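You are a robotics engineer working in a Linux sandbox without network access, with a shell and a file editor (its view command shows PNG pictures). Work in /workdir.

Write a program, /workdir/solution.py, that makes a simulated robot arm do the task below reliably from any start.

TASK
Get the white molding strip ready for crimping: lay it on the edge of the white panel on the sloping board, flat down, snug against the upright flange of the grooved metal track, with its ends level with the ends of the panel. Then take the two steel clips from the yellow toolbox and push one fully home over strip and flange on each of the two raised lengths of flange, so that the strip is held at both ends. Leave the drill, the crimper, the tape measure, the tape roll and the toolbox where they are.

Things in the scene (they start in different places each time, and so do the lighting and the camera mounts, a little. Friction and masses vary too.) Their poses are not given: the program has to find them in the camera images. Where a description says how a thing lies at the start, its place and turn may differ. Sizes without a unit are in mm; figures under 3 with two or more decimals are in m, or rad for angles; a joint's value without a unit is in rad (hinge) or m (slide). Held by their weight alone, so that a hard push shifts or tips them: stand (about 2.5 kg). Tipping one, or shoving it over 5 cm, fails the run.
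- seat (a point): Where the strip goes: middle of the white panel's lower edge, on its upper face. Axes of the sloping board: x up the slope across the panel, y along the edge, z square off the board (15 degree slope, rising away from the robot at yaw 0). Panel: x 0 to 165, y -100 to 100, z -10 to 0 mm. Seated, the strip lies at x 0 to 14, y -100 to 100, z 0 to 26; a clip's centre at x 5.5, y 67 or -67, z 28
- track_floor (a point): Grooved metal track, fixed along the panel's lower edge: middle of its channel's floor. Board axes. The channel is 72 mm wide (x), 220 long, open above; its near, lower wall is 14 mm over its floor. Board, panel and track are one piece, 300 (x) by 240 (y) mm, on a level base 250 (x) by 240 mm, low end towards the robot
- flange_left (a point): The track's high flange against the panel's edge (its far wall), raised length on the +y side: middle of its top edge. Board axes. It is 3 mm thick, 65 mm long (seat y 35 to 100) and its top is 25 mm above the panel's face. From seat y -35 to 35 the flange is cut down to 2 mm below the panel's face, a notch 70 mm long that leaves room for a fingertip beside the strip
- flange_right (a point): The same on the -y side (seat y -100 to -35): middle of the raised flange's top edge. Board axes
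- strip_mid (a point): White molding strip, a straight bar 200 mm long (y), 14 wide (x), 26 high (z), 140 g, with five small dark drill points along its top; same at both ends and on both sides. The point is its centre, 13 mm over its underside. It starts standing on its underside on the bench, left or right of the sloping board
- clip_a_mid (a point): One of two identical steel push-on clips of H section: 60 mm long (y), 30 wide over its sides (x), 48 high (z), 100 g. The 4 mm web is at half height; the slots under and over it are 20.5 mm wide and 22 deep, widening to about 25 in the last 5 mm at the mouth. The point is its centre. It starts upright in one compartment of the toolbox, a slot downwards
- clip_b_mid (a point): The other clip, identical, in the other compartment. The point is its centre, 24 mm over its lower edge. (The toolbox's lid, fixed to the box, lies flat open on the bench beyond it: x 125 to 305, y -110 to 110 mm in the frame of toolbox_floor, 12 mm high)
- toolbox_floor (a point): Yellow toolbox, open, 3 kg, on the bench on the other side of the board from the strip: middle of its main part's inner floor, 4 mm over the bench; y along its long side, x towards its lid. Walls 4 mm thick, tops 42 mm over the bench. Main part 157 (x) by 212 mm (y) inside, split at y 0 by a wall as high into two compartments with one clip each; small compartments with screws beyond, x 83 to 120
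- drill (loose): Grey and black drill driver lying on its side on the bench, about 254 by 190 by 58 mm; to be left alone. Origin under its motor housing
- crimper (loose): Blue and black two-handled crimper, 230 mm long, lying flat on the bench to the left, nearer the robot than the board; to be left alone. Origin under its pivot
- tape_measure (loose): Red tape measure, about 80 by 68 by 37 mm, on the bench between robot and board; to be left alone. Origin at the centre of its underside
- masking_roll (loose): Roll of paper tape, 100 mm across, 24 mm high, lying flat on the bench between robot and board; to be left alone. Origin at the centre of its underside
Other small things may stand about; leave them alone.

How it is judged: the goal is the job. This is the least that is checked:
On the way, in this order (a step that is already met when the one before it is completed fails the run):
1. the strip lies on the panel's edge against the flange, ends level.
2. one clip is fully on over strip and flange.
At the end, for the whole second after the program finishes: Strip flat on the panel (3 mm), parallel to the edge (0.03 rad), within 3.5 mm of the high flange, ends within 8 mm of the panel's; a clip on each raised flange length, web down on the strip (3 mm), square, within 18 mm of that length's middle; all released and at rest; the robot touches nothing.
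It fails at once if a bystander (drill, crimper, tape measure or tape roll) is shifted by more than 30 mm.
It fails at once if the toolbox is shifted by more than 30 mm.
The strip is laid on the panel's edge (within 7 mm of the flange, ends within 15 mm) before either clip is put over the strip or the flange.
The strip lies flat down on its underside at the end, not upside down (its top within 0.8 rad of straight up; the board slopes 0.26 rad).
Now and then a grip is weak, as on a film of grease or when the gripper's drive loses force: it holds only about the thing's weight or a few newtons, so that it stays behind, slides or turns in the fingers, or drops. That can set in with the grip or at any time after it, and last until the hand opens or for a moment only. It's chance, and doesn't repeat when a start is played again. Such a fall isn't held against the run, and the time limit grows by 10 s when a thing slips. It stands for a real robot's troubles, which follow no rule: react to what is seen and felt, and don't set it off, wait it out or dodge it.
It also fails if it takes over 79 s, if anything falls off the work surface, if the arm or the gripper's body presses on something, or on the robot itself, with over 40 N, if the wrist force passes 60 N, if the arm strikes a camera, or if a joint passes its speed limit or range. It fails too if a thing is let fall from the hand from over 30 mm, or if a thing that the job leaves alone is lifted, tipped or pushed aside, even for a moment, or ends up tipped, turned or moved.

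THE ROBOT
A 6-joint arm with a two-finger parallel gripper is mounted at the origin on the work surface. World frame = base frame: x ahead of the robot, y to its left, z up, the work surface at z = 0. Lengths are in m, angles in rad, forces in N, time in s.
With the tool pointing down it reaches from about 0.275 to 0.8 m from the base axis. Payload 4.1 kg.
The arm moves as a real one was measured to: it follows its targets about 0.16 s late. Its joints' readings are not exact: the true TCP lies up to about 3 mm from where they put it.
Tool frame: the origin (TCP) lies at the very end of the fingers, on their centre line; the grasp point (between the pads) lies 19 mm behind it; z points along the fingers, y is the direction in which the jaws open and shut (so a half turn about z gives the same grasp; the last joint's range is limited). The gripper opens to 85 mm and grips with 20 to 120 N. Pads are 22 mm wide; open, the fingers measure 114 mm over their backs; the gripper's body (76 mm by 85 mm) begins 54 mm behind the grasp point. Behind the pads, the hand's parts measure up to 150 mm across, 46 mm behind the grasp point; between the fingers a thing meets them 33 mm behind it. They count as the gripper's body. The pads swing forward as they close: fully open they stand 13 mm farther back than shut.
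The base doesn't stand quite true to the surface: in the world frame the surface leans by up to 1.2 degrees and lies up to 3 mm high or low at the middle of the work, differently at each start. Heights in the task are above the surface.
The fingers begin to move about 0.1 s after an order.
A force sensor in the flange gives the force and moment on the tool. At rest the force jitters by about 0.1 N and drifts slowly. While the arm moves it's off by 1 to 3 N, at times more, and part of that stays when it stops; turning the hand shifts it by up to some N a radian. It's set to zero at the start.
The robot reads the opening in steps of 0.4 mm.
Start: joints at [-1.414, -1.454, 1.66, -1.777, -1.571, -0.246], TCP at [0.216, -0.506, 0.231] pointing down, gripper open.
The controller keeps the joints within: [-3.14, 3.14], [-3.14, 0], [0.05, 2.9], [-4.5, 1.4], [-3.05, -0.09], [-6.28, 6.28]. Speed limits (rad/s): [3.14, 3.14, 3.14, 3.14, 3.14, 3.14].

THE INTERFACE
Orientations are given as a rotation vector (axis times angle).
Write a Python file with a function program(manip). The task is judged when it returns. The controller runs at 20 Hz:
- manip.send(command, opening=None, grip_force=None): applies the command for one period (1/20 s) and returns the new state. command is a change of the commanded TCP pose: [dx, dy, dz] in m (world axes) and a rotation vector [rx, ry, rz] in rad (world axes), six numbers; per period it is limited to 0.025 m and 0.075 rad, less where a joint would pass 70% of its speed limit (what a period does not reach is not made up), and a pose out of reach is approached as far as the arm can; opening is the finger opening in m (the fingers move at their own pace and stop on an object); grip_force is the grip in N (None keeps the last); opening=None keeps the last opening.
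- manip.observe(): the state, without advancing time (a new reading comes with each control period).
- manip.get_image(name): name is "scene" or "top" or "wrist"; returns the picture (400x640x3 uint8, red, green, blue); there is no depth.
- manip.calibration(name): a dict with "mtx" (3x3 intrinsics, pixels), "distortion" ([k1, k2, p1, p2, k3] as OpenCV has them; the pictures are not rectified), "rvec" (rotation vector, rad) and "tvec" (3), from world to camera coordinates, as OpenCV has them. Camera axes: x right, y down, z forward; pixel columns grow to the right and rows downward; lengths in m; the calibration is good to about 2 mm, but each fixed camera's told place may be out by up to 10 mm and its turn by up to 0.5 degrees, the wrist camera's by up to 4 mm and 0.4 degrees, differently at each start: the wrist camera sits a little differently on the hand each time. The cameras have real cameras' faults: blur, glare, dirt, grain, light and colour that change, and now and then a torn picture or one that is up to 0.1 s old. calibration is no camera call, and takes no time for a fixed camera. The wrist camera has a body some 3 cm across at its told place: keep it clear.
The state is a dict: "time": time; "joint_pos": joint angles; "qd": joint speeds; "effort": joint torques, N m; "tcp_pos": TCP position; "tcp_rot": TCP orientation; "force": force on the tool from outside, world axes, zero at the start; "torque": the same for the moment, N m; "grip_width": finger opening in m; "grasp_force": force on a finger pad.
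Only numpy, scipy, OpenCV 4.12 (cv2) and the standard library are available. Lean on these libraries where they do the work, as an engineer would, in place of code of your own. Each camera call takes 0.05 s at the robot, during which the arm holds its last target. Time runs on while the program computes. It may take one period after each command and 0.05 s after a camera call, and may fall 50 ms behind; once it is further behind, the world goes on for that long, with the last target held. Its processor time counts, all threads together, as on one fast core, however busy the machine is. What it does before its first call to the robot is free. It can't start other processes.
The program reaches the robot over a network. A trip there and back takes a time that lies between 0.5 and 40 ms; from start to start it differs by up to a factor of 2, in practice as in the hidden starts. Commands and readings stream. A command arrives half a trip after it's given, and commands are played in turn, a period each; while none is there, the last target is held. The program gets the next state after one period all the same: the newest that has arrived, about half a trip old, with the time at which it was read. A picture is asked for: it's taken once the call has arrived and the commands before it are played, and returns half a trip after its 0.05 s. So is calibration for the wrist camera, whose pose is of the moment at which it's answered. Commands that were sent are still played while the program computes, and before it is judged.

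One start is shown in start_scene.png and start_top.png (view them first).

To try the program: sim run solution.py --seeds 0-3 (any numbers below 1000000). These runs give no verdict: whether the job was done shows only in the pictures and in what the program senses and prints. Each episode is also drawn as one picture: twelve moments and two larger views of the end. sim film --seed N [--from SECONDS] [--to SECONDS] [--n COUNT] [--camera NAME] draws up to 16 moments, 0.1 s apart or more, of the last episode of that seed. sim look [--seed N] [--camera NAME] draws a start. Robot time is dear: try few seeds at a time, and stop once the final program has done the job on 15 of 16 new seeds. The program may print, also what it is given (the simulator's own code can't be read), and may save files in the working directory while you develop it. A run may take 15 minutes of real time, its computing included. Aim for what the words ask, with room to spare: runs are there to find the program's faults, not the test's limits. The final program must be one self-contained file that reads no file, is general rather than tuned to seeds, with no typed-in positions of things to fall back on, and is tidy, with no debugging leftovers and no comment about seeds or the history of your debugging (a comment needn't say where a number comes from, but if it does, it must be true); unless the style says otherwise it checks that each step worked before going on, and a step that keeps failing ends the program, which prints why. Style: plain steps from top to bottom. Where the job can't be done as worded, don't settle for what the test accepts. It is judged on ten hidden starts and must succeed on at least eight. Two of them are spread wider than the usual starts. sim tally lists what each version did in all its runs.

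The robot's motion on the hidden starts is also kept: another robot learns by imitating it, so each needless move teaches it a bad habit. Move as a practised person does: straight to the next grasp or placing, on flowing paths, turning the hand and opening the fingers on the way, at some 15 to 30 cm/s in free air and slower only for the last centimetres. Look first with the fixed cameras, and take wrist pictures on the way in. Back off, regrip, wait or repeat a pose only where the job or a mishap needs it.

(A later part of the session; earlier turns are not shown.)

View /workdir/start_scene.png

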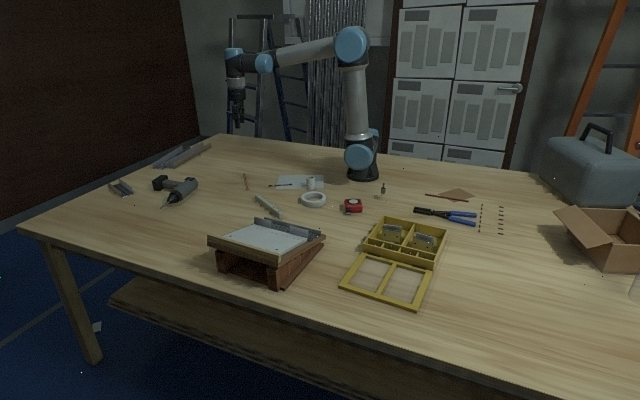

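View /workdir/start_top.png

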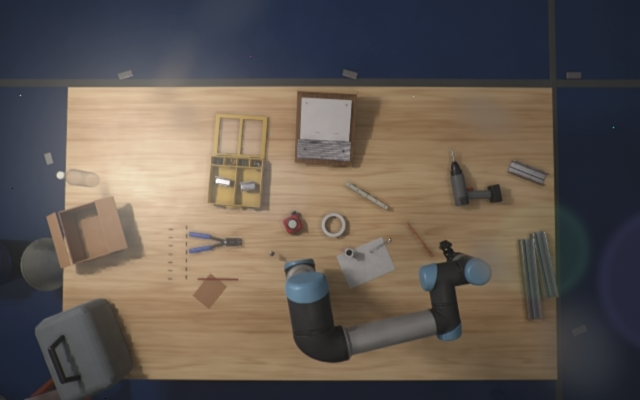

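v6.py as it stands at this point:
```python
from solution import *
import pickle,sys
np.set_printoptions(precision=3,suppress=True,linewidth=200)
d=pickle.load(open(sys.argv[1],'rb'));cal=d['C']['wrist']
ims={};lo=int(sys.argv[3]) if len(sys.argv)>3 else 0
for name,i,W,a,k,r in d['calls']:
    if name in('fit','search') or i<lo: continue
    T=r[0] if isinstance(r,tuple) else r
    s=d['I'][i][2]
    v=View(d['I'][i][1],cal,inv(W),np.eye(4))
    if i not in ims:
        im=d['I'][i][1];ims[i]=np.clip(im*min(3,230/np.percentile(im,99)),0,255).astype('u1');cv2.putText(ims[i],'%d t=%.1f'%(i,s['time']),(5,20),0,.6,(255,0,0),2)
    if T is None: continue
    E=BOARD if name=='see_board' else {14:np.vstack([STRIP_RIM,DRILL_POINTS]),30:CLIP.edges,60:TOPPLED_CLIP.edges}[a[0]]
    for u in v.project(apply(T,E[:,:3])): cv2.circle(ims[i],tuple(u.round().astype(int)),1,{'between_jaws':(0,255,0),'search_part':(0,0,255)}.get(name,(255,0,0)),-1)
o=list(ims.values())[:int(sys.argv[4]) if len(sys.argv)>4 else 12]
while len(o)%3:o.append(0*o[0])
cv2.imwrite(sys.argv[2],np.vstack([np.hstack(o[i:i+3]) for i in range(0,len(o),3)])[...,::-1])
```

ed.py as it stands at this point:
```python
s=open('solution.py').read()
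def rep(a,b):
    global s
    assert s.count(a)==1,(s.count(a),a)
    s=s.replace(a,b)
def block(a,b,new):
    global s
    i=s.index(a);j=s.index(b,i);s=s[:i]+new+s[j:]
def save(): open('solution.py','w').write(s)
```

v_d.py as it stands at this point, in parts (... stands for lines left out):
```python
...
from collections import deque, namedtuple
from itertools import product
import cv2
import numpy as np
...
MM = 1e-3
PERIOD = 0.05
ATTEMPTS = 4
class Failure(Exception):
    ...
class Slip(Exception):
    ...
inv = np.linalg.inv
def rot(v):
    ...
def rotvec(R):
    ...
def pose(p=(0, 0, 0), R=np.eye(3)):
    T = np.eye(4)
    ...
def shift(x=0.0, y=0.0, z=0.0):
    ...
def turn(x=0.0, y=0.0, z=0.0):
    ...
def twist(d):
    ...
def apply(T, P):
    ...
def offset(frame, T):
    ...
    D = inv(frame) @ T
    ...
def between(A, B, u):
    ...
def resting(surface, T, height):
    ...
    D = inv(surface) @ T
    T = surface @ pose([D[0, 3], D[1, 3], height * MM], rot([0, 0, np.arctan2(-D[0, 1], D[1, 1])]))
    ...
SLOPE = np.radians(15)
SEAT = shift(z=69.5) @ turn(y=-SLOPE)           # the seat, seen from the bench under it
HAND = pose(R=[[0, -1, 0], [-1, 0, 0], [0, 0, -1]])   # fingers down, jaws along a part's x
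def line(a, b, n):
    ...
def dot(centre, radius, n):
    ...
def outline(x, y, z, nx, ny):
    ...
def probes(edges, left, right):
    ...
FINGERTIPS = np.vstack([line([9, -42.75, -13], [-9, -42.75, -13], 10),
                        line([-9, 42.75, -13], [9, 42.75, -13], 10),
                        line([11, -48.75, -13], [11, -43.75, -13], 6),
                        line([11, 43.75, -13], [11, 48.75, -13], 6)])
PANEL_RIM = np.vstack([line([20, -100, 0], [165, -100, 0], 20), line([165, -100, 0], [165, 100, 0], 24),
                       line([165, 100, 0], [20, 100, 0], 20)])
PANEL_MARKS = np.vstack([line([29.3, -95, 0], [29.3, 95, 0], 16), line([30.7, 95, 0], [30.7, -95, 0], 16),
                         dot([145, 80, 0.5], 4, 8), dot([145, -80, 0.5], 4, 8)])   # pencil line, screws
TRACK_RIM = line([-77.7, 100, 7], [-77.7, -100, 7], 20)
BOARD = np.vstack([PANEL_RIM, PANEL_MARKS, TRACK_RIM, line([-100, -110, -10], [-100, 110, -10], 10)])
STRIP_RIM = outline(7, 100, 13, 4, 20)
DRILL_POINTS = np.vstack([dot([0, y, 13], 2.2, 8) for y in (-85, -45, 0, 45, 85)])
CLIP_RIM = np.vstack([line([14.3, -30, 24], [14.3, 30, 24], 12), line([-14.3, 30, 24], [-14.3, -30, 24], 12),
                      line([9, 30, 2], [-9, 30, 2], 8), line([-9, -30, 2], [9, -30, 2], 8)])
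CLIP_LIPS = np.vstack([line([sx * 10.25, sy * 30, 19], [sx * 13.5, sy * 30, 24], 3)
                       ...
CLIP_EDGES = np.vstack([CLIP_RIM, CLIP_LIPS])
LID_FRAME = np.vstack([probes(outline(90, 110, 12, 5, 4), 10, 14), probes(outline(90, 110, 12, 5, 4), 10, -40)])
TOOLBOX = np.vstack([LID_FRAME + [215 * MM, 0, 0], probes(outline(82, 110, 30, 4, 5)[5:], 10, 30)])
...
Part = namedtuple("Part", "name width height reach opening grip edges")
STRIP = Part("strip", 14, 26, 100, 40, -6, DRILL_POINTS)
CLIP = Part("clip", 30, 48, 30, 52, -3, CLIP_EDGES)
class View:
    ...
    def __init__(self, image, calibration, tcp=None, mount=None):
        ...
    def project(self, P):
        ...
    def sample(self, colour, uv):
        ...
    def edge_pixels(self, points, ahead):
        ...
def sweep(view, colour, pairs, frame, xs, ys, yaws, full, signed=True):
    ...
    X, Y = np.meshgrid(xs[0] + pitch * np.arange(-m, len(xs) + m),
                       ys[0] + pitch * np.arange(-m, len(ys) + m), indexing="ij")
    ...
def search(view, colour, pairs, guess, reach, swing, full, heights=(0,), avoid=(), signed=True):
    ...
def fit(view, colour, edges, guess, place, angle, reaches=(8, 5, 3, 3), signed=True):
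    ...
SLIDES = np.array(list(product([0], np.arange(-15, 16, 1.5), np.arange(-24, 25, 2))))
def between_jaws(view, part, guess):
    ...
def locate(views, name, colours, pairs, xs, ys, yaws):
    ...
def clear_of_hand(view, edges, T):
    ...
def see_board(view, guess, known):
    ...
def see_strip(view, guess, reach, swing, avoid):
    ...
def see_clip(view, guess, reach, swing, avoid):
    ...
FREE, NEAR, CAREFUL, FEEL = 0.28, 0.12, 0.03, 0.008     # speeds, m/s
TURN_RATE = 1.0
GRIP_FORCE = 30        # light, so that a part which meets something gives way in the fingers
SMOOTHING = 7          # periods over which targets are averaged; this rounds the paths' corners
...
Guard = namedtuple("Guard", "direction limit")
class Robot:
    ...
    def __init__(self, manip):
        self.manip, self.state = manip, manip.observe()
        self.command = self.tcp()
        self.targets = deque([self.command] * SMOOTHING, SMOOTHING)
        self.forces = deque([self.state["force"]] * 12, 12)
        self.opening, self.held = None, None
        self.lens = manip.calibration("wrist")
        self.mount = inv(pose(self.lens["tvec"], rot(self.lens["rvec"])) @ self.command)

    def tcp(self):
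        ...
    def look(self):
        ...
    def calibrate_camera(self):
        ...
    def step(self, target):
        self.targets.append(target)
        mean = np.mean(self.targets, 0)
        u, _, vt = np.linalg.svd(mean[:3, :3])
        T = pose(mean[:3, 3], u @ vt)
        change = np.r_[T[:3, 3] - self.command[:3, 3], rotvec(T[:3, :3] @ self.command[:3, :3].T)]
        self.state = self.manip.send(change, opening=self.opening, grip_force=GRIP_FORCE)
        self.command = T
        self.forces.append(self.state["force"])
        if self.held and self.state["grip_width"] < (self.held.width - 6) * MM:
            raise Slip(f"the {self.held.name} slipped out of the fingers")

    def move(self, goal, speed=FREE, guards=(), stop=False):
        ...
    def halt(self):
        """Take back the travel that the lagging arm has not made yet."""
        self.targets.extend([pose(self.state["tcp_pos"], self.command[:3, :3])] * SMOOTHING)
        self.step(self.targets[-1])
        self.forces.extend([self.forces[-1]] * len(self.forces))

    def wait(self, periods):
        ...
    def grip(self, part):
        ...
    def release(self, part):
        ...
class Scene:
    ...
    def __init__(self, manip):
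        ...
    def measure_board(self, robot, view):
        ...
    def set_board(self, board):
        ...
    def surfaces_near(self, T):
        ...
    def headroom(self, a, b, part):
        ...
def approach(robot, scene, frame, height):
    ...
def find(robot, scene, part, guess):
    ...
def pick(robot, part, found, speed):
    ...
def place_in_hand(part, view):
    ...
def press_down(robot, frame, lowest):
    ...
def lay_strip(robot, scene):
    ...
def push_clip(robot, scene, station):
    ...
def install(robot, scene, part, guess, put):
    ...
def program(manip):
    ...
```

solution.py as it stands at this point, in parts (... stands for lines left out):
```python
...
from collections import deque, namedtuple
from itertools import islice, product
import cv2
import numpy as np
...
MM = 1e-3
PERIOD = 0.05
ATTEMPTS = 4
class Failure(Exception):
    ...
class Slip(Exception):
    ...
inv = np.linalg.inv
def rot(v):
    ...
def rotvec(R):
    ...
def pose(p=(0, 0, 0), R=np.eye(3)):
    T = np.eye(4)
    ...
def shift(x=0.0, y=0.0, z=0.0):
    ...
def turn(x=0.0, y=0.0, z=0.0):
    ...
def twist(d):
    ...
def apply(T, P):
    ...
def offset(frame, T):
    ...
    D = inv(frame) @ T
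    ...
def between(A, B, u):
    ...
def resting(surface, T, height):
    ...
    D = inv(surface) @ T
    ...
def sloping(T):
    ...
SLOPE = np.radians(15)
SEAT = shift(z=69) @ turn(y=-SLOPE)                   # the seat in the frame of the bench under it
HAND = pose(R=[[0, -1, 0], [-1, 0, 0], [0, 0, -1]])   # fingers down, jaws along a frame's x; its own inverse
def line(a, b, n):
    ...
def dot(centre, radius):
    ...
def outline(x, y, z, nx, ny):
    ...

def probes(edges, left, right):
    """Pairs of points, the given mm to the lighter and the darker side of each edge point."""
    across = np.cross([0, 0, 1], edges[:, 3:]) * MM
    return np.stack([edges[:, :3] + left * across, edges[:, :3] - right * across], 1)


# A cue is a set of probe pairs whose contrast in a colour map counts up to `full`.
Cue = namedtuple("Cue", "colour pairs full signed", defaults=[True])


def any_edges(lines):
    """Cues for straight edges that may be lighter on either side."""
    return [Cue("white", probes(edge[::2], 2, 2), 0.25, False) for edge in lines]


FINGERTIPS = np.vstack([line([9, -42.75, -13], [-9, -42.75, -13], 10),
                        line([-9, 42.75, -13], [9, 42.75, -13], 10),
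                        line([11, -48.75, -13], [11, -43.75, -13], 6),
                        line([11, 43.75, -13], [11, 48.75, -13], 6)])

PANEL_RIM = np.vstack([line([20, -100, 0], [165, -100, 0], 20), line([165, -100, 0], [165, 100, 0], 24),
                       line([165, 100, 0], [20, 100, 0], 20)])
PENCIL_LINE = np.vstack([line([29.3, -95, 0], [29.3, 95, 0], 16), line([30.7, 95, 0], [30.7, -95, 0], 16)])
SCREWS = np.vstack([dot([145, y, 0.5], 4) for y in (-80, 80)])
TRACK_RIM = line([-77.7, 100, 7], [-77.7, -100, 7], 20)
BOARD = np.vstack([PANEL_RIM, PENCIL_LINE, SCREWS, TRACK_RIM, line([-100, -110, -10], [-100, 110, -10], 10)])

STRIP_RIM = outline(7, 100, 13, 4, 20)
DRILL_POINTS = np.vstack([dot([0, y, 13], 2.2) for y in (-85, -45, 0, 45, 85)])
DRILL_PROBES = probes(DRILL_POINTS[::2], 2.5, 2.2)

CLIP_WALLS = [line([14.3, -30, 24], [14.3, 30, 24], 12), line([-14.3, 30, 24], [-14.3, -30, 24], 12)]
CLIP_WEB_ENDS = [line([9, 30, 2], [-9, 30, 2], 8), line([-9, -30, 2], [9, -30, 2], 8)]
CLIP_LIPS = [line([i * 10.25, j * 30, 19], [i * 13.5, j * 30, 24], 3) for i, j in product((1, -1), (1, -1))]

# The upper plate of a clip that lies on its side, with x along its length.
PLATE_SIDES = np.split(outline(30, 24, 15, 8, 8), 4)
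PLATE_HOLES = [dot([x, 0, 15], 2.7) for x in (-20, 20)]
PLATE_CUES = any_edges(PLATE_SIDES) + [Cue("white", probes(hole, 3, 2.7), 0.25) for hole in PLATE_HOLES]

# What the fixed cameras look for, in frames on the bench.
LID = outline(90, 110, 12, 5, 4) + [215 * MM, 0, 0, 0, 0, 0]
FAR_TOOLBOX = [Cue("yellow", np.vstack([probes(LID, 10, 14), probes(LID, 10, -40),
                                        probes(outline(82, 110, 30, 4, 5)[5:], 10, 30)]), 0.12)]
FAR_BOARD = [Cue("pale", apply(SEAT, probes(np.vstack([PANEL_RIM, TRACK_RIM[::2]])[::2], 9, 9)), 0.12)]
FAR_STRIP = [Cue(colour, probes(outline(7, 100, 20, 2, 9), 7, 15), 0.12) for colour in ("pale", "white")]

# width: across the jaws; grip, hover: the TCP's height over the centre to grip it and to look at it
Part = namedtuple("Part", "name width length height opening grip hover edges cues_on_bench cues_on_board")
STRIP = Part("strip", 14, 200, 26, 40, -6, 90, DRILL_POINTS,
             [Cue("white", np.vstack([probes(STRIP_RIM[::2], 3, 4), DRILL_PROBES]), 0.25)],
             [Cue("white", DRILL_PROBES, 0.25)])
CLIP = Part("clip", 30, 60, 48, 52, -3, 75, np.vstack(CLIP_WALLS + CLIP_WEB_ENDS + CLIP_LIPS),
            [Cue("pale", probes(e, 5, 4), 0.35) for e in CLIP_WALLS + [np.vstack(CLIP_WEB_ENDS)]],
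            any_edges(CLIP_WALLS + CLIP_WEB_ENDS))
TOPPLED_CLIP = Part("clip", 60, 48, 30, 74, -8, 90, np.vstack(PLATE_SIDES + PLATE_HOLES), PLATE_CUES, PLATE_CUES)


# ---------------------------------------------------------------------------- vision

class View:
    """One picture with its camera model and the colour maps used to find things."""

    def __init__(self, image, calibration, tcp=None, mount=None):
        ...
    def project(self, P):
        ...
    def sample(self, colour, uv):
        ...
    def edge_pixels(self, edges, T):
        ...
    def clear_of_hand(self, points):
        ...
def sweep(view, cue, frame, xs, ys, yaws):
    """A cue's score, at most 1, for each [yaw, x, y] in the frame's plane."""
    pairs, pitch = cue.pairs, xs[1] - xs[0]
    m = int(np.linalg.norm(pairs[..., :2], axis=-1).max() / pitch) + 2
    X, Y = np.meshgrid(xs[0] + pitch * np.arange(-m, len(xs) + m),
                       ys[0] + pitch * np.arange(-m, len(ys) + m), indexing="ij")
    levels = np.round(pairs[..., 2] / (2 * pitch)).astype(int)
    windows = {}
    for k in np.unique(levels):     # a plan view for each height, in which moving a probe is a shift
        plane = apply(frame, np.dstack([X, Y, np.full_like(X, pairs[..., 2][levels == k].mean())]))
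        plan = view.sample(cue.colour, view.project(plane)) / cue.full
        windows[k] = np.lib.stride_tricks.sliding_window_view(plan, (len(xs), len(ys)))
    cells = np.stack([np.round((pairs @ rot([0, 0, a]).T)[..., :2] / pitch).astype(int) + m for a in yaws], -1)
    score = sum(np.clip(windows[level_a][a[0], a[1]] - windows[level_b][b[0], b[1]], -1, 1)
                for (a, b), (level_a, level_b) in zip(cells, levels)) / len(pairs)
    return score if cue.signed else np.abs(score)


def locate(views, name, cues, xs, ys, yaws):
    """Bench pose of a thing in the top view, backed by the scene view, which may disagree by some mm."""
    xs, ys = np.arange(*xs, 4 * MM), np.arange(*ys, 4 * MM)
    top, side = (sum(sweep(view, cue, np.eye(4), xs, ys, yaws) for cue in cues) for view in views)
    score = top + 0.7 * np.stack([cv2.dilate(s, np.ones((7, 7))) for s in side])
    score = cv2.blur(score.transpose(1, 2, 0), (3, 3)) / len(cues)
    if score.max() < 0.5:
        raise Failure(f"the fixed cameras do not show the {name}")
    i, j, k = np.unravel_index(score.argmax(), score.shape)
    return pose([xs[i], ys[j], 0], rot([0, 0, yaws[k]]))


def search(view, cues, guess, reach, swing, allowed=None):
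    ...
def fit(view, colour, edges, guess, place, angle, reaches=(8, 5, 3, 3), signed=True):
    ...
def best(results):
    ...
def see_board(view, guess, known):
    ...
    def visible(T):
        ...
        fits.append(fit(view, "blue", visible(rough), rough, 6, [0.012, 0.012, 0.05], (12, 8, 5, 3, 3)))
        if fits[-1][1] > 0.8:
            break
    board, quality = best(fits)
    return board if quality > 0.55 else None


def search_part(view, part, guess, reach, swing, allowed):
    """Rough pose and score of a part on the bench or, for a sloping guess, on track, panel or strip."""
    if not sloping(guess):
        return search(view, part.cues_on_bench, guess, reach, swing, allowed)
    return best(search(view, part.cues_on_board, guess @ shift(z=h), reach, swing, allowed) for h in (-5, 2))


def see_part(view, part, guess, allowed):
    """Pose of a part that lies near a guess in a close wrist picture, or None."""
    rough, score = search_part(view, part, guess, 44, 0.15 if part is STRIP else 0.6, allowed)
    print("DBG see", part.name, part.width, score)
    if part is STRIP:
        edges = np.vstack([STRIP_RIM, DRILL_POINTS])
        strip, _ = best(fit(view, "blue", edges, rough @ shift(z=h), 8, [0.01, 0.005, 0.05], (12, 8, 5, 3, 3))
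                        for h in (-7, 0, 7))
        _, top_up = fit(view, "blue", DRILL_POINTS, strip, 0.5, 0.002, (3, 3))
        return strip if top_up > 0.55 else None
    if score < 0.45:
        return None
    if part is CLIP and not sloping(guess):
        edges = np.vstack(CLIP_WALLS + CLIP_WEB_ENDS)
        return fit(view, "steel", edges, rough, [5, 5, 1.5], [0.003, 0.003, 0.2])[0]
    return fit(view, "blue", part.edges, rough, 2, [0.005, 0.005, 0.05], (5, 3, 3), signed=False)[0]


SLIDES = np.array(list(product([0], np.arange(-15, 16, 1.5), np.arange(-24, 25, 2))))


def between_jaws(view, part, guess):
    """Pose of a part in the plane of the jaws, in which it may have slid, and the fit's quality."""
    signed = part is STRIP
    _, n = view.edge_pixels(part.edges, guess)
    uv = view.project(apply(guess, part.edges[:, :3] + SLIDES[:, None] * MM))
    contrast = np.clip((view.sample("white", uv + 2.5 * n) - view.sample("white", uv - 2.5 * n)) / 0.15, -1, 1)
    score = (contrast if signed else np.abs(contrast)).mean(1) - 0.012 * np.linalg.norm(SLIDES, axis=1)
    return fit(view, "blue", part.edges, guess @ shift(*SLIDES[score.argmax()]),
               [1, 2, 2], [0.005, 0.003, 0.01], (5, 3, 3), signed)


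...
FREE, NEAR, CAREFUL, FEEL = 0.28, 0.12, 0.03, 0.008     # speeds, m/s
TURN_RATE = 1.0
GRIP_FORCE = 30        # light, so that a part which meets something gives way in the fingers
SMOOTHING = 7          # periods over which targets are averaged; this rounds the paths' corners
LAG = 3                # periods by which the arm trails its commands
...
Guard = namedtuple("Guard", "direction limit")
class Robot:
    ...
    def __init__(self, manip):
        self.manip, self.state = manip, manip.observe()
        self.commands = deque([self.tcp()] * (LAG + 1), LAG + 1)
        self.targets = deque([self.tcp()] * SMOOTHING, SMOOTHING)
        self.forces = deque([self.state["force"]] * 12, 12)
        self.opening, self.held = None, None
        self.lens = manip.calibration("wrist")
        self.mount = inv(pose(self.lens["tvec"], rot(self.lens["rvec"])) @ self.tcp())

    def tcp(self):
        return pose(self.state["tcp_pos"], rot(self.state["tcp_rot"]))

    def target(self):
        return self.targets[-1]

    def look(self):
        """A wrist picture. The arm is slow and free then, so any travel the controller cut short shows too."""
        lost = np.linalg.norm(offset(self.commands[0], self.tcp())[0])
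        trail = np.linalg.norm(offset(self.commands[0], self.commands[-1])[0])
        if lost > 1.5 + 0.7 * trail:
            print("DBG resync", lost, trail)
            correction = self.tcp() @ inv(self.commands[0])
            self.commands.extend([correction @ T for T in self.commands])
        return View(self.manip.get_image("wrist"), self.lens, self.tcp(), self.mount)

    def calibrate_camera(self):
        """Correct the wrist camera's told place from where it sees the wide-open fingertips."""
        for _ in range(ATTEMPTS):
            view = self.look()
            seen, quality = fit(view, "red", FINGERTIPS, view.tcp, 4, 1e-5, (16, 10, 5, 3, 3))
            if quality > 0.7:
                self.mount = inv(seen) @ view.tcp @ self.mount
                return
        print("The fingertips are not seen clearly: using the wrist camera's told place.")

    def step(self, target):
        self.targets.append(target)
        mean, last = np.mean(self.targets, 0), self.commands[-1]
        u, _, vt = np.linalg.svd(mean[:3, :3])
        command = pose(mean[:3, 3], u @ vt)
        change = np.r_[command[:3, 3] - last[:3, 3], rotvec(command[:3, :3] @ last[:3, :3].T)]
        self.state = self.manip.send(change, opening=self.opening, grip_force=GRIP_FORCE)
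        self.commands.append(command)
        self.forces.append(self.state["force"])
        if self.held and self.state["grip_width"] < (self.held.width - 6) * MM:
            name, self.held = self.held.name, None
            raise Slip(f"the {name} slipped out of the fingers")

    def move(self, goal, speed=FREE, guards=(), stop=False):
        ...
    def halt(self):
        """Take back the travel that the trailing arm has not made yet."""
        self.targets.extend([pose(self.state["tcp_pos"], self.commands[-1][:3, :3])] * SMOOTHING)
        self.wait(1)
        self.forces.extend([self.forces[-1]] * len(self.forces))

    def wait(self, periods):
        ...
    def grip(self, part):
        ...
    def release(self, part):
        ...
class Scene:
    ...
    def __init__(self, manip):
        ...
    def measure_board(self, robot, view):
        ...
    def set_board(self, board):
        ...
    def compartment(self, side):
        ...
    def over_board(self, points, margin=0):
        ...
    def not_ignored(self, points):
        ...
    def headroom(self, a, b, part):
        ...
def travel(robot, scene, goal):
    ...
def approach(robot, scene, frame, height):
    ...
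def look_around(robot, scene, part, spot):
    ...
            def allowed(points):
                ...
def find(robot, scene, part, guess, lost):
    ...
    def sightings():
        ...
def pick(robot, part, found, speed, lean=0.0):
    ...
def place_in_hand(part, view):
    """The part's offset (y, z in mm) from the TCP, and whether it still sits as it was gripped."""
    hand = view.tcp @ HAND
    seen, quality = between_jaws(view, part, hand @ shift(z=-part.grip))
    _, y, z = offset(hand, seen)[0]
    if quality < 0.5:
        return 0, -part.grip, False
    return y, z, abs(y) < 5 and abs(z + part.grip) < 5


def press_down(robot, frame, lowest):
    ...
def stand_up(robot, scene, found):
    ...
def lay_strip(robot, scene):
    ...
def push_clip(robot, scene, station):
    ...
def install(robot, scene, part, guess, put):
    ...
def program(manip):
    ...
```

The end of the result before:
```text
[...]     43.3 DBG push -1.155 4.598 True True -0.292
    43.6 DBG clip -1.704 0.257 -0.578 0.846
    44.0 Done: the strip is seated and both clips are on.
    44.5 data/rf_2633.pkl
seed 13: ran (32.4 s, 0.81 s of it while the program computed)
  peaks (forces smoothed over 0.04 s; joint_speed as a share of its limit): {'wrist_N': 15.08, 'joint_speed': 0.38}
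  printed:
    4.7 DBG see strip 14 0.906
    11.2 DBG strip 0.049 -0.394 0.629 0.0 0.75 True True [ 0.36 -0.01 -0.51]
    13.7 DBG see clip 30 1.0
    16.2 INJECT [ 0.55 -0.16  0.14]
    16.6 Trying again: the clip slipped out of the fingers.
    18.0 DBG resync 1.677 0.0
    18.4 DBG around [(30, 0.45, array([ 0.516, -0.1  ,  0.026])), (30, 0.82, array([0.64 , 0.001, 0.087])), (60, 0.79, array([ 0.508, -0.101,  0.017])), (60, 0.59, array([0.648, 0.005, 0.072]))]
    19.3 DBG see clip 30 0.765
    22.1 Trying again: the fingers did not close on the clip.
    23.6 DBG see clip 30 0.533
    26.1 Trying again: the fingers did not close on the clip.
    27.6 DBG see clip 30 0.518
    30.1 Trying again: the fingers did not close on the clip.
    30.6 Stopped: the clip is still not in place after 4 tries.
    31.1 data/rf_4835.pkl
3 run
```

```bash
cd /workdir; python3 v6.py data/rf_6157.pkl a.png 7 6; python3 v6.py data/rf_2633.pkl b.png 7 9;python3 v6.py data/rf_4835.pkl c.png 7 3; python3 -c "
import cv2,numpy as np;cv2.imwrite('a.png',np.vstack([cv2.imread('a.png'),cv2.imread('c.png')]))"
```

View /workdir/a.png

View /workdir/b.png

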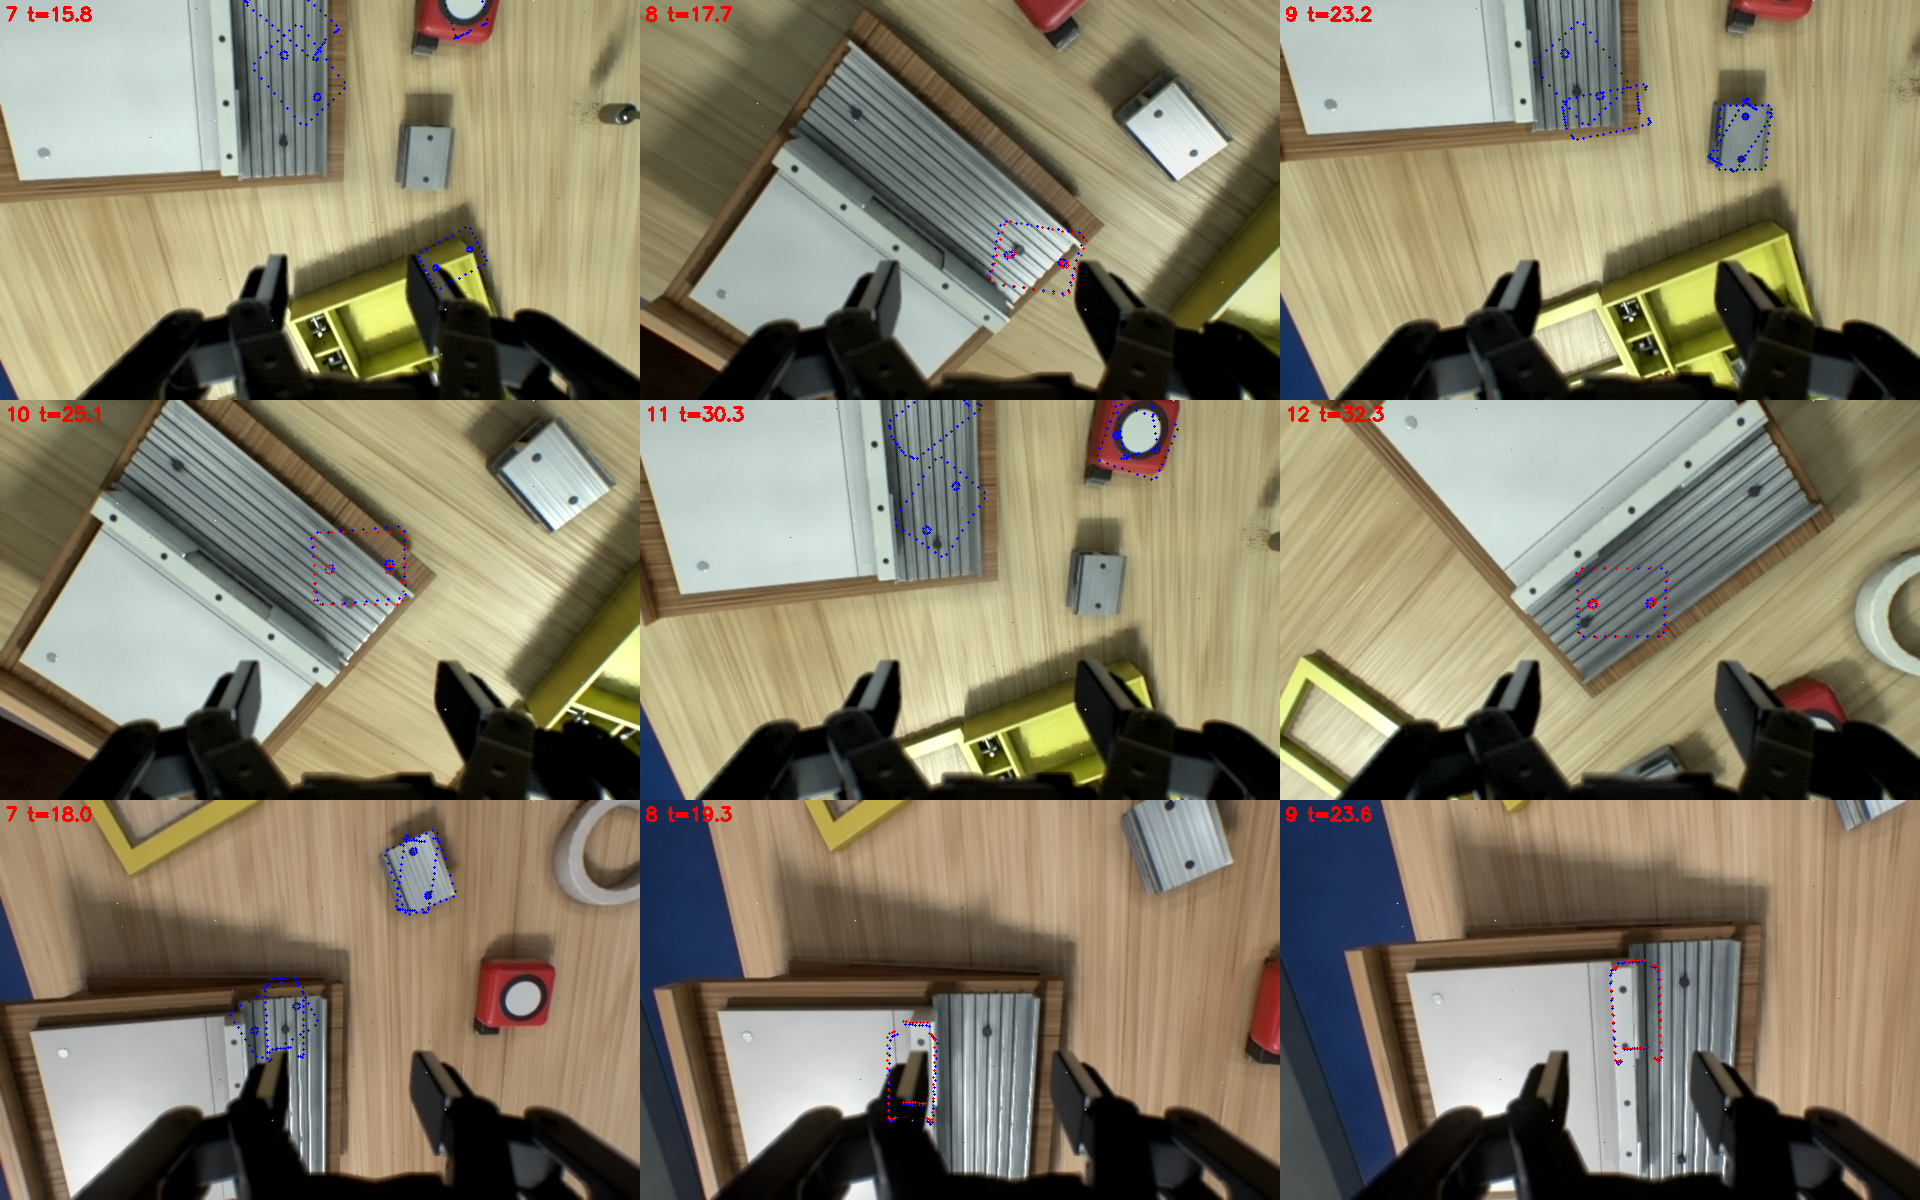

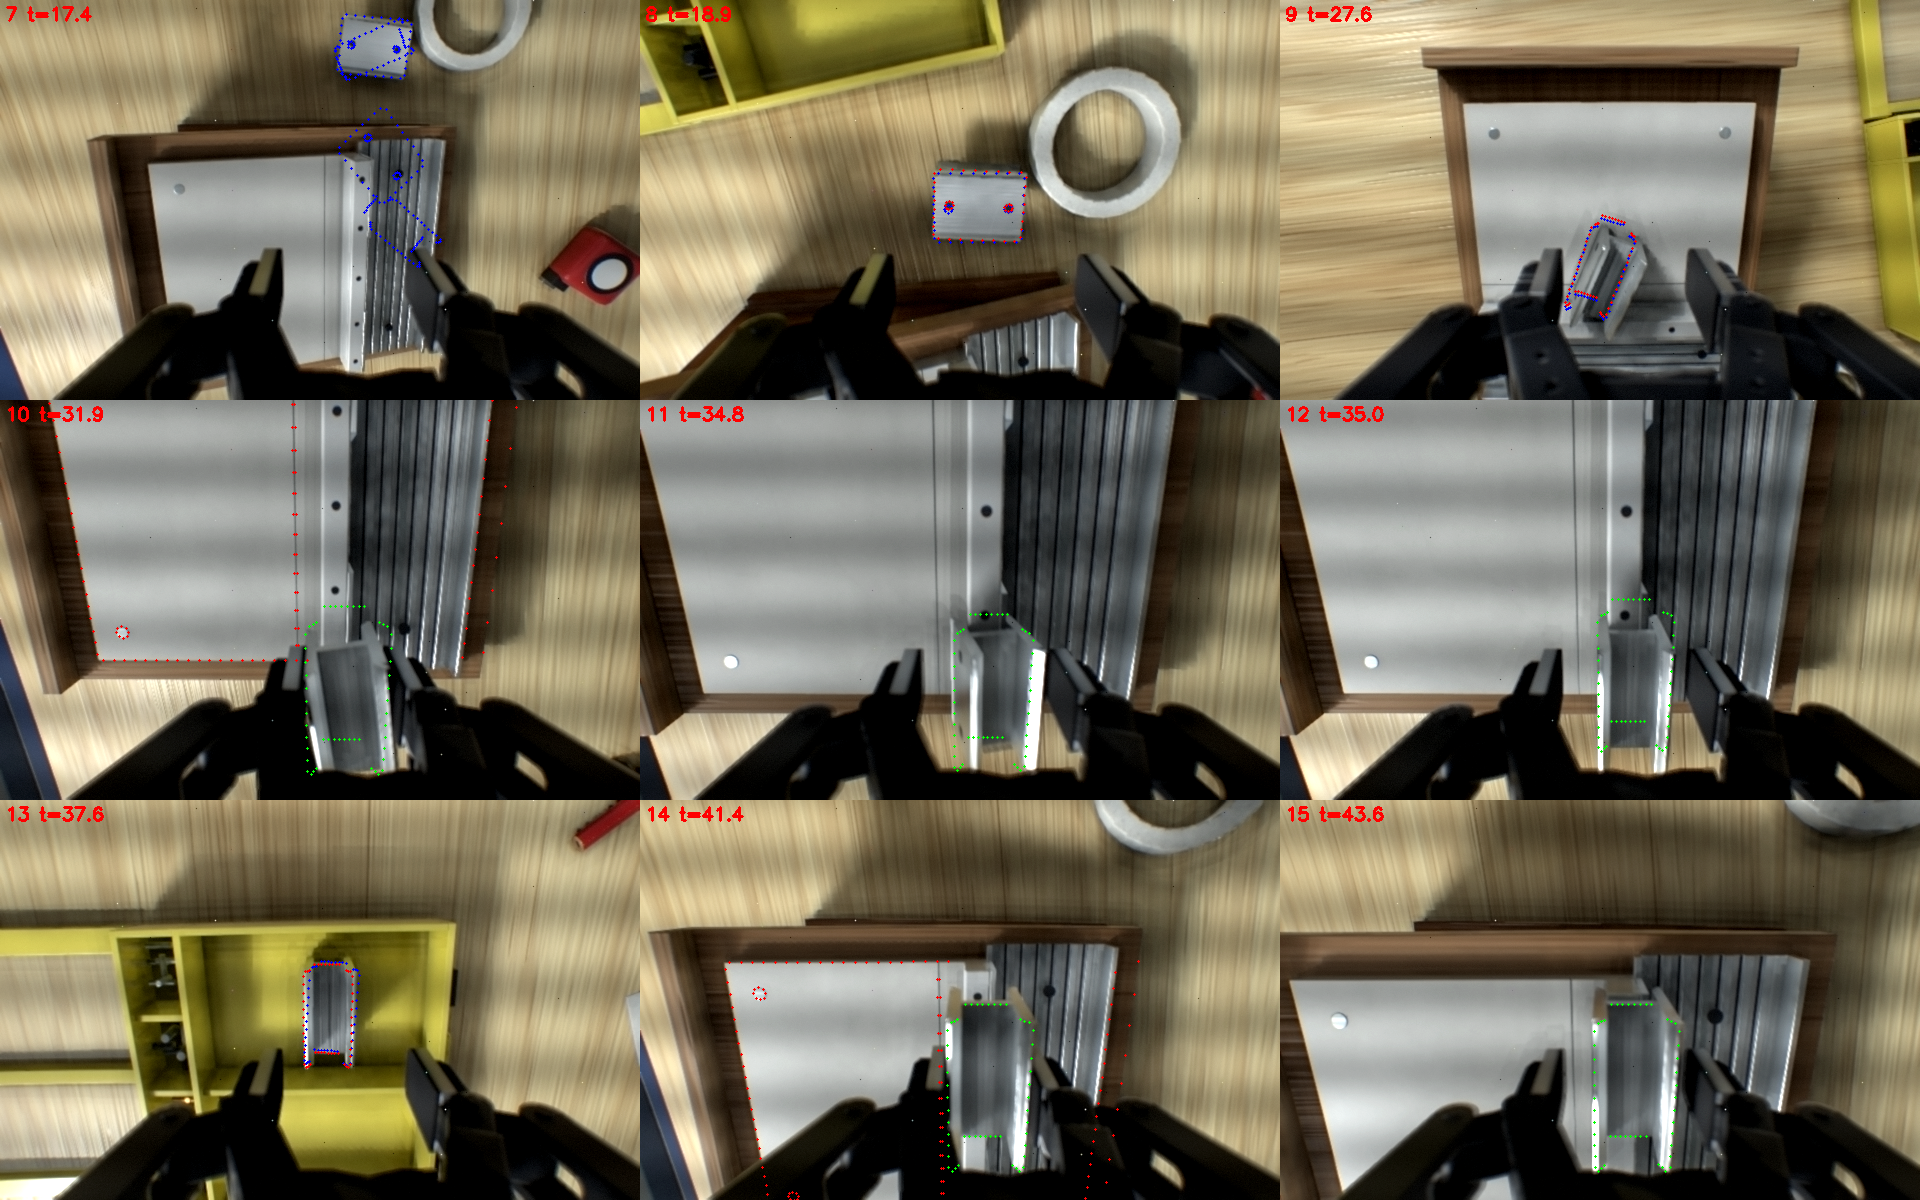

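```bash
cd /workdir; python3 - <<'E'
from ed import *
rep('''# A cue is a set of probe pairs whose contrast in a colour map counts up to `full`.
Cue = namedtuple("Cue", "colour pairs full signed", defaults=[True])
''','''# A cue is a set of probe pairs whose contrast in a colour map counts up to `full`. Its kind says what is
# wanted: the first probes "lighter", an "edge" that is lighter on either side, or a "plain" surface.
Cue = namedtuple("Cue", "colour pairs full kind", defaults=["lighter"])
''')
block("def any_edges","FINGERTIPS =",'''def any_edges(lines):
    return [Cue("white", probes(edge[::2], 2, 2), 0.2, "edge") for edge in lines]


def plain(x, y, z):
    return Cue("white", probes(np.vstack([outline(x, y, z, 3, 4), outline(x / 2, y / 2, z, 2, 2)]), 2, 2), 0.4, "plain")


''')
rep('''PLATE_CUES = any_edges(PLATE_SIDES) + [Cue("white", probes(hole, 3, 2.7), 0.25) for hole in PLATE_HOLES]''',
'''PLATE_CUES = [plain(13, 15, 15)] + [Cue("white", probes(hole, 3, 2.7), 0.25) for hole in PLATE_HOLES]''')
rep("any_edges(CLIP_WALLS + CLIP_WEB_ENDS))","any_edges(CLIP_WALLS + CLIP_WEB_ENDS) + [plain(5, 20, 2)])")
rep("np.vstack(PLATE_SIDES + PLATE_HOLES), PLATE_CUES, PLATE_CUES)","""np.vstack(PLATE_SIDES + PLATE_HOLES),
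                    PLATE_CUES + [Cue("pale", probes(np.vstack(PLATE_SIDES)[::2], 6, 10), 0.25)],
                    PLATE_CUES + any_edges(PLATE_SIDES))""")
block("    score = sum(np.clip(windows","def locate",'''    contrasts = (np.clip(windows[level_a][a[0], a[1]] - windows[level_b][b[0], b[1]], -1, 1)
                 for (a, b), (level_a, level_b) in zip(cells, levels))
    if cue.kind == "plain":
        return np.minimum(1.3 - 3 * sum(map(np.abs, contrasts)) / len(pairs), 1)
    score = sum(contrasts) / len(pairs)
    return np.abs(score) if cue.kind == "edge" else score


''')
block("    def look(self)","    def calibrate_camera",'''    def look(self):
        return View(self.manip.get_image("wrist"), self.lens, self.tcp(), self.mount)

''')
rep("        self.commands = deque([self.tcp()] * (LAG + 1), LAG + 1)\n","        self.command = self.tcp()\n")
rep("[self.tcp()] * SMOOTHING, SMOOTHING","[self.command] * SMOOTHING, SMOOTHING")
rep("np.mean(self.targets, 0), self.commands[-1]","np.mean(self.targets, 0), self.command")
rep("self.commands.append(command)","self.command = command")
rep("self.commands[-1][:3, :3]","self.command[:3, :3]")
save()
E
cat > t10.py <<'E'
from solution import *
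import pickle,glob,time
np.set_printoptions(precision=3,suppress=True,linewidth=200)
o=[]
for f in sys.argv[1:] if 0 else sorted(glob.glob('data/r[fgh]*')):
    d=pickle.load(open(f,'rb'));cal=d['C']['wrist'];B=[c for c in d['calls'] if c[0]=='see_board'][1][-1]
    sc=Scene.__new__(Scene);sc.board=B;last=None
    for name,i,W,a,k,r in d['calls']:
        if name!='search_part' or a[0]==14: continue
        v=View(d['I'][i][1],cal,inv(W),np.eye(4));P={30:CLIP,60:TOPPLED_CLIP}[a[0]]
        al=(lambda p:v.clear_of_hand(p)&(sc.over_board(p)==sloping(a[1]))) if a[2]>100 or sloping(a[1]) else None
        T,s=search_part(v,P,a[1],a[2],a[3],al)
        print(f[5:12],i,a[0],'board' if sloping(a[1]) else 'bench',a[2],'%.2f'%s,T[:3,3])
E
python3 t10.py
cat > t11.py <<'E'
import solution
from solution import *
import pickle,glob,time
np.set_printoptions(precision=1,suppress=True,linewidth=200)
D=[]
for f in sorted(glob.glob('data/r[cdf]*')):
    d=pickle.load(open(f,'rb'));cal=d['C']['wrist']
    for name,i,W,a,k,r in d['calls']:
        if name=='between_jaws' and a[0] in('clip',30): D.append((f[5:12],i,View(d['I'][i][1],cal,inv(W),np.eye(4)),a[1]))
for f,i,v,g in D:
    print(f,i,*['%s %.2f'%(offset(g,T)[0][1:],q) for T,q in [between_jaws(v,CLIP,g@shift(0,y,z)) for y,z in((0,0),(9,0),(-9,0),(0,15),(0,-15))]],sep='\t')
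E
python3 t11.py
```

```text
rf_2633 6 30 bench 44 1.00 [ 0.522 -0.205  0.031]
rf_2633 7 30 bench 150 0.46 [ 0.457 -0.051  0.026]
rf_2633 7 30 board 150 0.72 [0.485 0.055 0.093]
rf_2633 7 60 bench 150 0.96 [ 0.455 -0.055  0.017]
rf_2633 7 60 board 150 0.54 [0.449 0.079 0.079]
rf_2633 8 60 bench 44 1.00 [ 0.453 -0.055  0.017]
rf_2633 9 30 board 44 0.42 [0.571 0.141 0.119]
rf_2633 13 30 bench 44 1.00 [ 0.498 -0.311  0.031]
rf_4835 6 30 bench 44 1.00 [ 0.508 -0.291  0.027]
rf_4835 7 30 bench 150 0.45 [ 0.516 -0.1    0.026]
rf_4835 7 30 board 150 0.70 [0.655 0.018 0.083]
rf_4835 7 60 bench 150 1.00 [ 0.508 -0.101  0.017]
rf_4835 7 60 board 150 0.59 [0.641 0.017 0.07 ]
rf_4835 8 30 board 44 0.63 [0.684 0.002 0.093]
rf_4835 9 30 board 44 0.56 [0.688 0.028 0.095]
rf_4835 10 30 board 44 0.57 [0.685 0.031 0.099]
rf_6157 6 30 bench 44 1.00 [0.408 0.329 0.022]
rf_6157 7 30 bench 150 0.40 [0.35  0.029 0.023]
rf_6157 7 30 board 150 0.60 [0.493 0.138 0.078]
rf_6157 7 60 bench 150 1.00 [0.382 0.164 0.013]
rf_6157 7 60 board 150 0.58 [0.499 0.139 0.071]
rf_6157 8 60 board 44 0.41 [0.538 0.055 0.08 ]
rf_6157 9 30 bench 150 0.38 [0.39  0.159 0.022]
rf_6157 9 30 board 150 0.69 [0.511 0.117 0.084]
rf_6157 9 60 bench 150 1.00 [0.381 0.162 0.013]
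rf_6157 9 60 board 150 0.57 [0.515 0.08  0.07 ]
rf_6157 10 60 board 44 0.57 [0.493 0.086 0.059]
rf_6157 11 30 bench 150 0.63 [0.351 0.018 0.023]
rf_6157 11 30 board 150 0.64 [0.513 0.108 0.078]
rf_6157 11 60 bench 150 1.00 [0.38  0.163 0.013]
rf_6157 11 60 board 150 0.56 [0.524 0.059 0.074]
rf_6157 12 60 board 44 0.63 [0.525 0.044 0.077]
rc_1093	7	[ 0.1 -0.9] 0.81	[ 0.1 -0.9] 0.81	[ 0.1 -0.9] 0.81	[-0.1 -0.4] 0.81	[ 0.3 -1.2] 0.81
rc_1093	8	[-0.1 -1. ] 0.67	[ 0.  -1.2] 0.77	[-7.5  8.6] 0.71	[-7.6  8.9] 0.67	[ 1. -4.] 0.62
rc_1093	10	[-0.  -0.8] 0.77	[ 0.1 -1.2] 0.79	[-2.7  2.8] 0.63	[-2.8  2.9] 0.65	[ 0.1 -1.1] 0.77
rc_1093	11	[-2.5  2.5] 0.75	[ 0.3 -1.4] 0.69	[-2.5  2.5] 0.75	[-2.7  2.8] 0.71	[ 0.4 -1.7] 0.67
rc_4111	7	[-2.6  0.9] 0.54	[-2.4  7. ] 0.60	[-2.4  7. ] 0.60	[-4.6  9.4] 0.62	[  2.9 -15.5] 0.50
rc_4111	8	[-0.7  3.4] 0.79	[ 2.  -4.3] 0.67	[-1.5  4.2] 0.75	[-1.6  4.2] 0.75	[  5.9 -16.6] 0.56
rc_4111	13	[-1.   6.1] 0.58	[ 6.3 -0.8] 0.65	[-1.   6.1] 0.58	[-1.8  9.3] 0.52	[  3.  -10.8] 0.58
rc_4111	14	[ 1.6 -4.1] 0.75	[ 1.6 -4.1] 0.75	[-0.9  3.7] 0.71	[-0.9  3.8] 0.71	[  5.4 -15.2] 0.69
rc_7284	11	[-1.9  6.4] 0.62	[-1.9  6.4] 0.62	[-2.1  6.7] 0.62	[-2.   6.6] 0.62	[  5.  -15.4] 0.48
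rc_7284	12	[1.2 0.6] 0.65	[1.2 0.6] 0.65	[-10.7  -1.4] 0.58	[1.6 0.1] 0.65	[  6.9 -19.4] 0.71
rc_7284	14	[-1.5  7.2] 0.65	[-1.5  7.2] 0.65	[-1.5  7.2] 0.65	[-1.9  7.8] 0.69	[  3.2 -13.7] 0.52
rc_7284	15	[0.6 1.7] 0.71	[0.6 1.7] 0.71	[0.6 1.7] 0.71	[-0.1  3.3] 0.69	[  6.9 -18.3] 0.73
rc_9964	7	[-1.3  3.4] 0.60	[-1.3  3.4] 0.60	[-1.7  4.1] 0.60	[-1.8  4.2] 0.62	[  3.3 -17.4] 0.58
rc_9964	8	[-0.2  0.1] 0.71	[ 0.3 -0.9] 0.65	[-0.2  0.1] 0.71	[-2.5  3.1] 0.71	[ 0.9 -1.9] 0.69
rc_9964	10	[-0.6  0.7] 0.79	[-0.6  0.7] 0.79	[-0.8  1. ] 0.79	[-2.2  6.2] 0.65	[  2.4 -16.7] 0.52
rc_9964	11	[-0.9  0.7] 0.73	[-0.9  0.7] 0.73	[-1.2  1.2] 0.73	[-3.4  4.2] 0.69	[  3.3 -13.7] 0.65
rd_2633	7	[-0.9  1.7] 0.75	[-0.8  1.5] 0.75	[-1.1  2.2] 0.75	[-1.1  2.1] 0.75	[  5.9 -20.2] 0.60
rd_2633	8	[-2.1  3.5] 0.77	[-0.2  1.4] 0.88	[-2.1  3.5] 0.77	[-2.3  3.7] 0.77	[  2.5 -12.2] 0.69
rd_2633	10	[-0.9  1.9] 0.71	[-0.9  1.9] 0.71	[-0.9  1.9] 0.71	[-1.1  2.3] 0.69	[  2.  -13.5] 0.50
rd_2633	11	[-0.1 -0.5] 0.81	[-0.1 -0.5] 0.81	[-2.6  2.6] 0.85	[-2.7  2.7] 0.83	[  4.3 -14.2] 0.60
rd_4111	7	[-0.   0.9] 0.71	[0.1 0.5] 0.71	[-2.9  4. ] 0.65	[-3.1  4.8] 0.65	[  3.3 -15.9] 0.67
rd_4111	8	[-0.7  0.5] 0.75	[-0.7  0.5] 0.75	[-2.6  6.1] 0.67	[-6.2  6.9] 0.77	[  4.  -14.2] 0.67
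rd_4111	10	[-0.6  1.8] 0.85	[-0.3  1.4] 0.85	[-1.7  3.4] 0.63	[-1.7  3.5] 0.67	[-0.2  1.2] 0.83
rd_4111	11	[-0.5  1. ] 0.87	[-0.7  1.4] 0.87	[-0.7  1.4] 0.87	[-0.7  1.3] 0.87	[ 0.7 -1. ] 0.73
rd_4835	7	[ 0.7 -1.6] 0.85	[ 0.7 -1.6] 0.85	[ 0.7 -1.6] 0.85	[ 0.7 -1.7] 0.85	[  4.3 -20.6] 0.56
rd_4835	8	[ 0.9 -3.1] 0.85	[ 1.7 -4.3] 0.81	[-1.9  0.7] 0.77	[ 0.9 -3. ] 0.85	[ -1.9 -12.6] 0.69
rd_4835	10	[ 0.2 -1.6] 0.71	[ 2.2 -7.7] 0.63	[-2.   0.9] 0.52	[-0.4  0.4] 0.77	[ 1.1 -9.5] 0.63
rd_4835	11	[-0.9 -0.5] 0.75	[-0.9 -0.5] 0.75	[-7.9  0.3] 0.62	[-11.7  13.2] 0.60	[  2.1 -14.9] 0.65
rd_6157	7	[-0.5  0.7] 0.71	[-0.5  0.7] 0.71	[-3.2  3.9] 0.58	[-3.2  4. ] 0.60	[  4.3 -19.3] 0.63
rd_6157	8	[ 0.4 -1.8] 0.79	[ 0.4 -1.8] 0.79	[-11.6  -2.3] 0.65	[-13.6  16.9] 0.69	[ -8.5 -14.4] 0.71
rd_6157	10	[-0.8  1.1] 0.71	[-0.8  1.1] 0.71	[-0.9  1.4] 0.73	[-0.9  1.3] 0.71	[-0.6  0.8] 0.73
rd_6157	11	[-0.1 -0. ] 0.79	[ 0.5 -1.2] 0.71	[-0.1 -0. ] 0.79	[-0.2  0.1] 0.79	[ 0.6 -1.3] 0.69
rd_7284	7	[-0.8  2.6] 0.65	[-0.8  2.6] 0.65	[-0.8  2.6] 0.65	[-1.3  3.5] 0.60	[  4.  -18.3] 0.62
rd_7284	8	[-1.5  0.3] 0.75	[-0.7 -0.7] 0.77	[-1.5  0.3] 0.75	[-1.5  0.4] 0.75	[-0. -2.] 0.71
rd_7284	10	[-1.4  4.7] 0.71	[-1.2  4.4] 0.73	[-1.4  4.7] 0.71	[-1.5  5. ] 0.69	[  5.5 -17.2] 0.62
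rd_7284	11	[-0.3  1.6] 0.83	[0.4 0.6] 0.71	[-7.4  2.8] 0.69	[-0.2  1.5] 0.81	[ 1.4 -2. ] 0.67
rd_7830	7	[-0.7  2.1] 0.83	[-0.7  2.1] 0.83	[-0.7  2.1] 0.83	[-0.9  2.6] 0.85	[-0.7  2.2] 0.85
rd_7830	8	[ 0.5 -0.3] 0.85	[ 0.5 -0.3] 0.85	[ 0.5 -0.3] 0.85	[-0.7  1.9] 0.69	[ 0.7 -0.7] 0.77
rd_7830	10	[-0.7  2.7] 0.75	[-0.7  2.7] 0.75	[-3.7  6.5] 0.52	[-3.9  6.9] 0.60	[  2.8 -14.4] 0.63
rd_7830	11	[-0.2 -1.4] 0.67	[-0.2 -1.3] 0.65	[-6.6  7.6] 0.79	[-6.6  7.8] 0.77	[ -0.3 -15. ] 0.62
rf_2633	10	[-0.3  2.4] 0.44	[ 8.2 -5. ] 0.40	[-7.9  2.5] 0.54	[-10.2  10.9] 0.50	[ -0.7 -16.5] 0.37
rf_2633	11	[3.6 7.2] 0.58	[9.5 3.1] 0.54	[-4.8  5. ] 0.62	[-0.8 16.9] 0.56	[ -1.4 -13.1] 0.54
rf_2633	12	[-1.1  1.5] 0.69	[12.   3.7] 0.77	[-8.9  1.8] 0.62	[8.  3.7] 0.63	[-1.3 -5.1] 0.63
rf_2633	14	[-1.2  1.6] 0.79	[-0.8  1. ] 0.75	[-1.2  1.6] 0.79	[-1.2  1.7] 0.81	[  3.7 -14.1] 0.60
rf_2633	15	[ 0.3 -0.6] 0.85	[ 0.3 -0.6] 0.85	[-2.4  2.8] 0.88	[-2.4  2.8] 0.88	[  4.2 -12.8] 0.60
```

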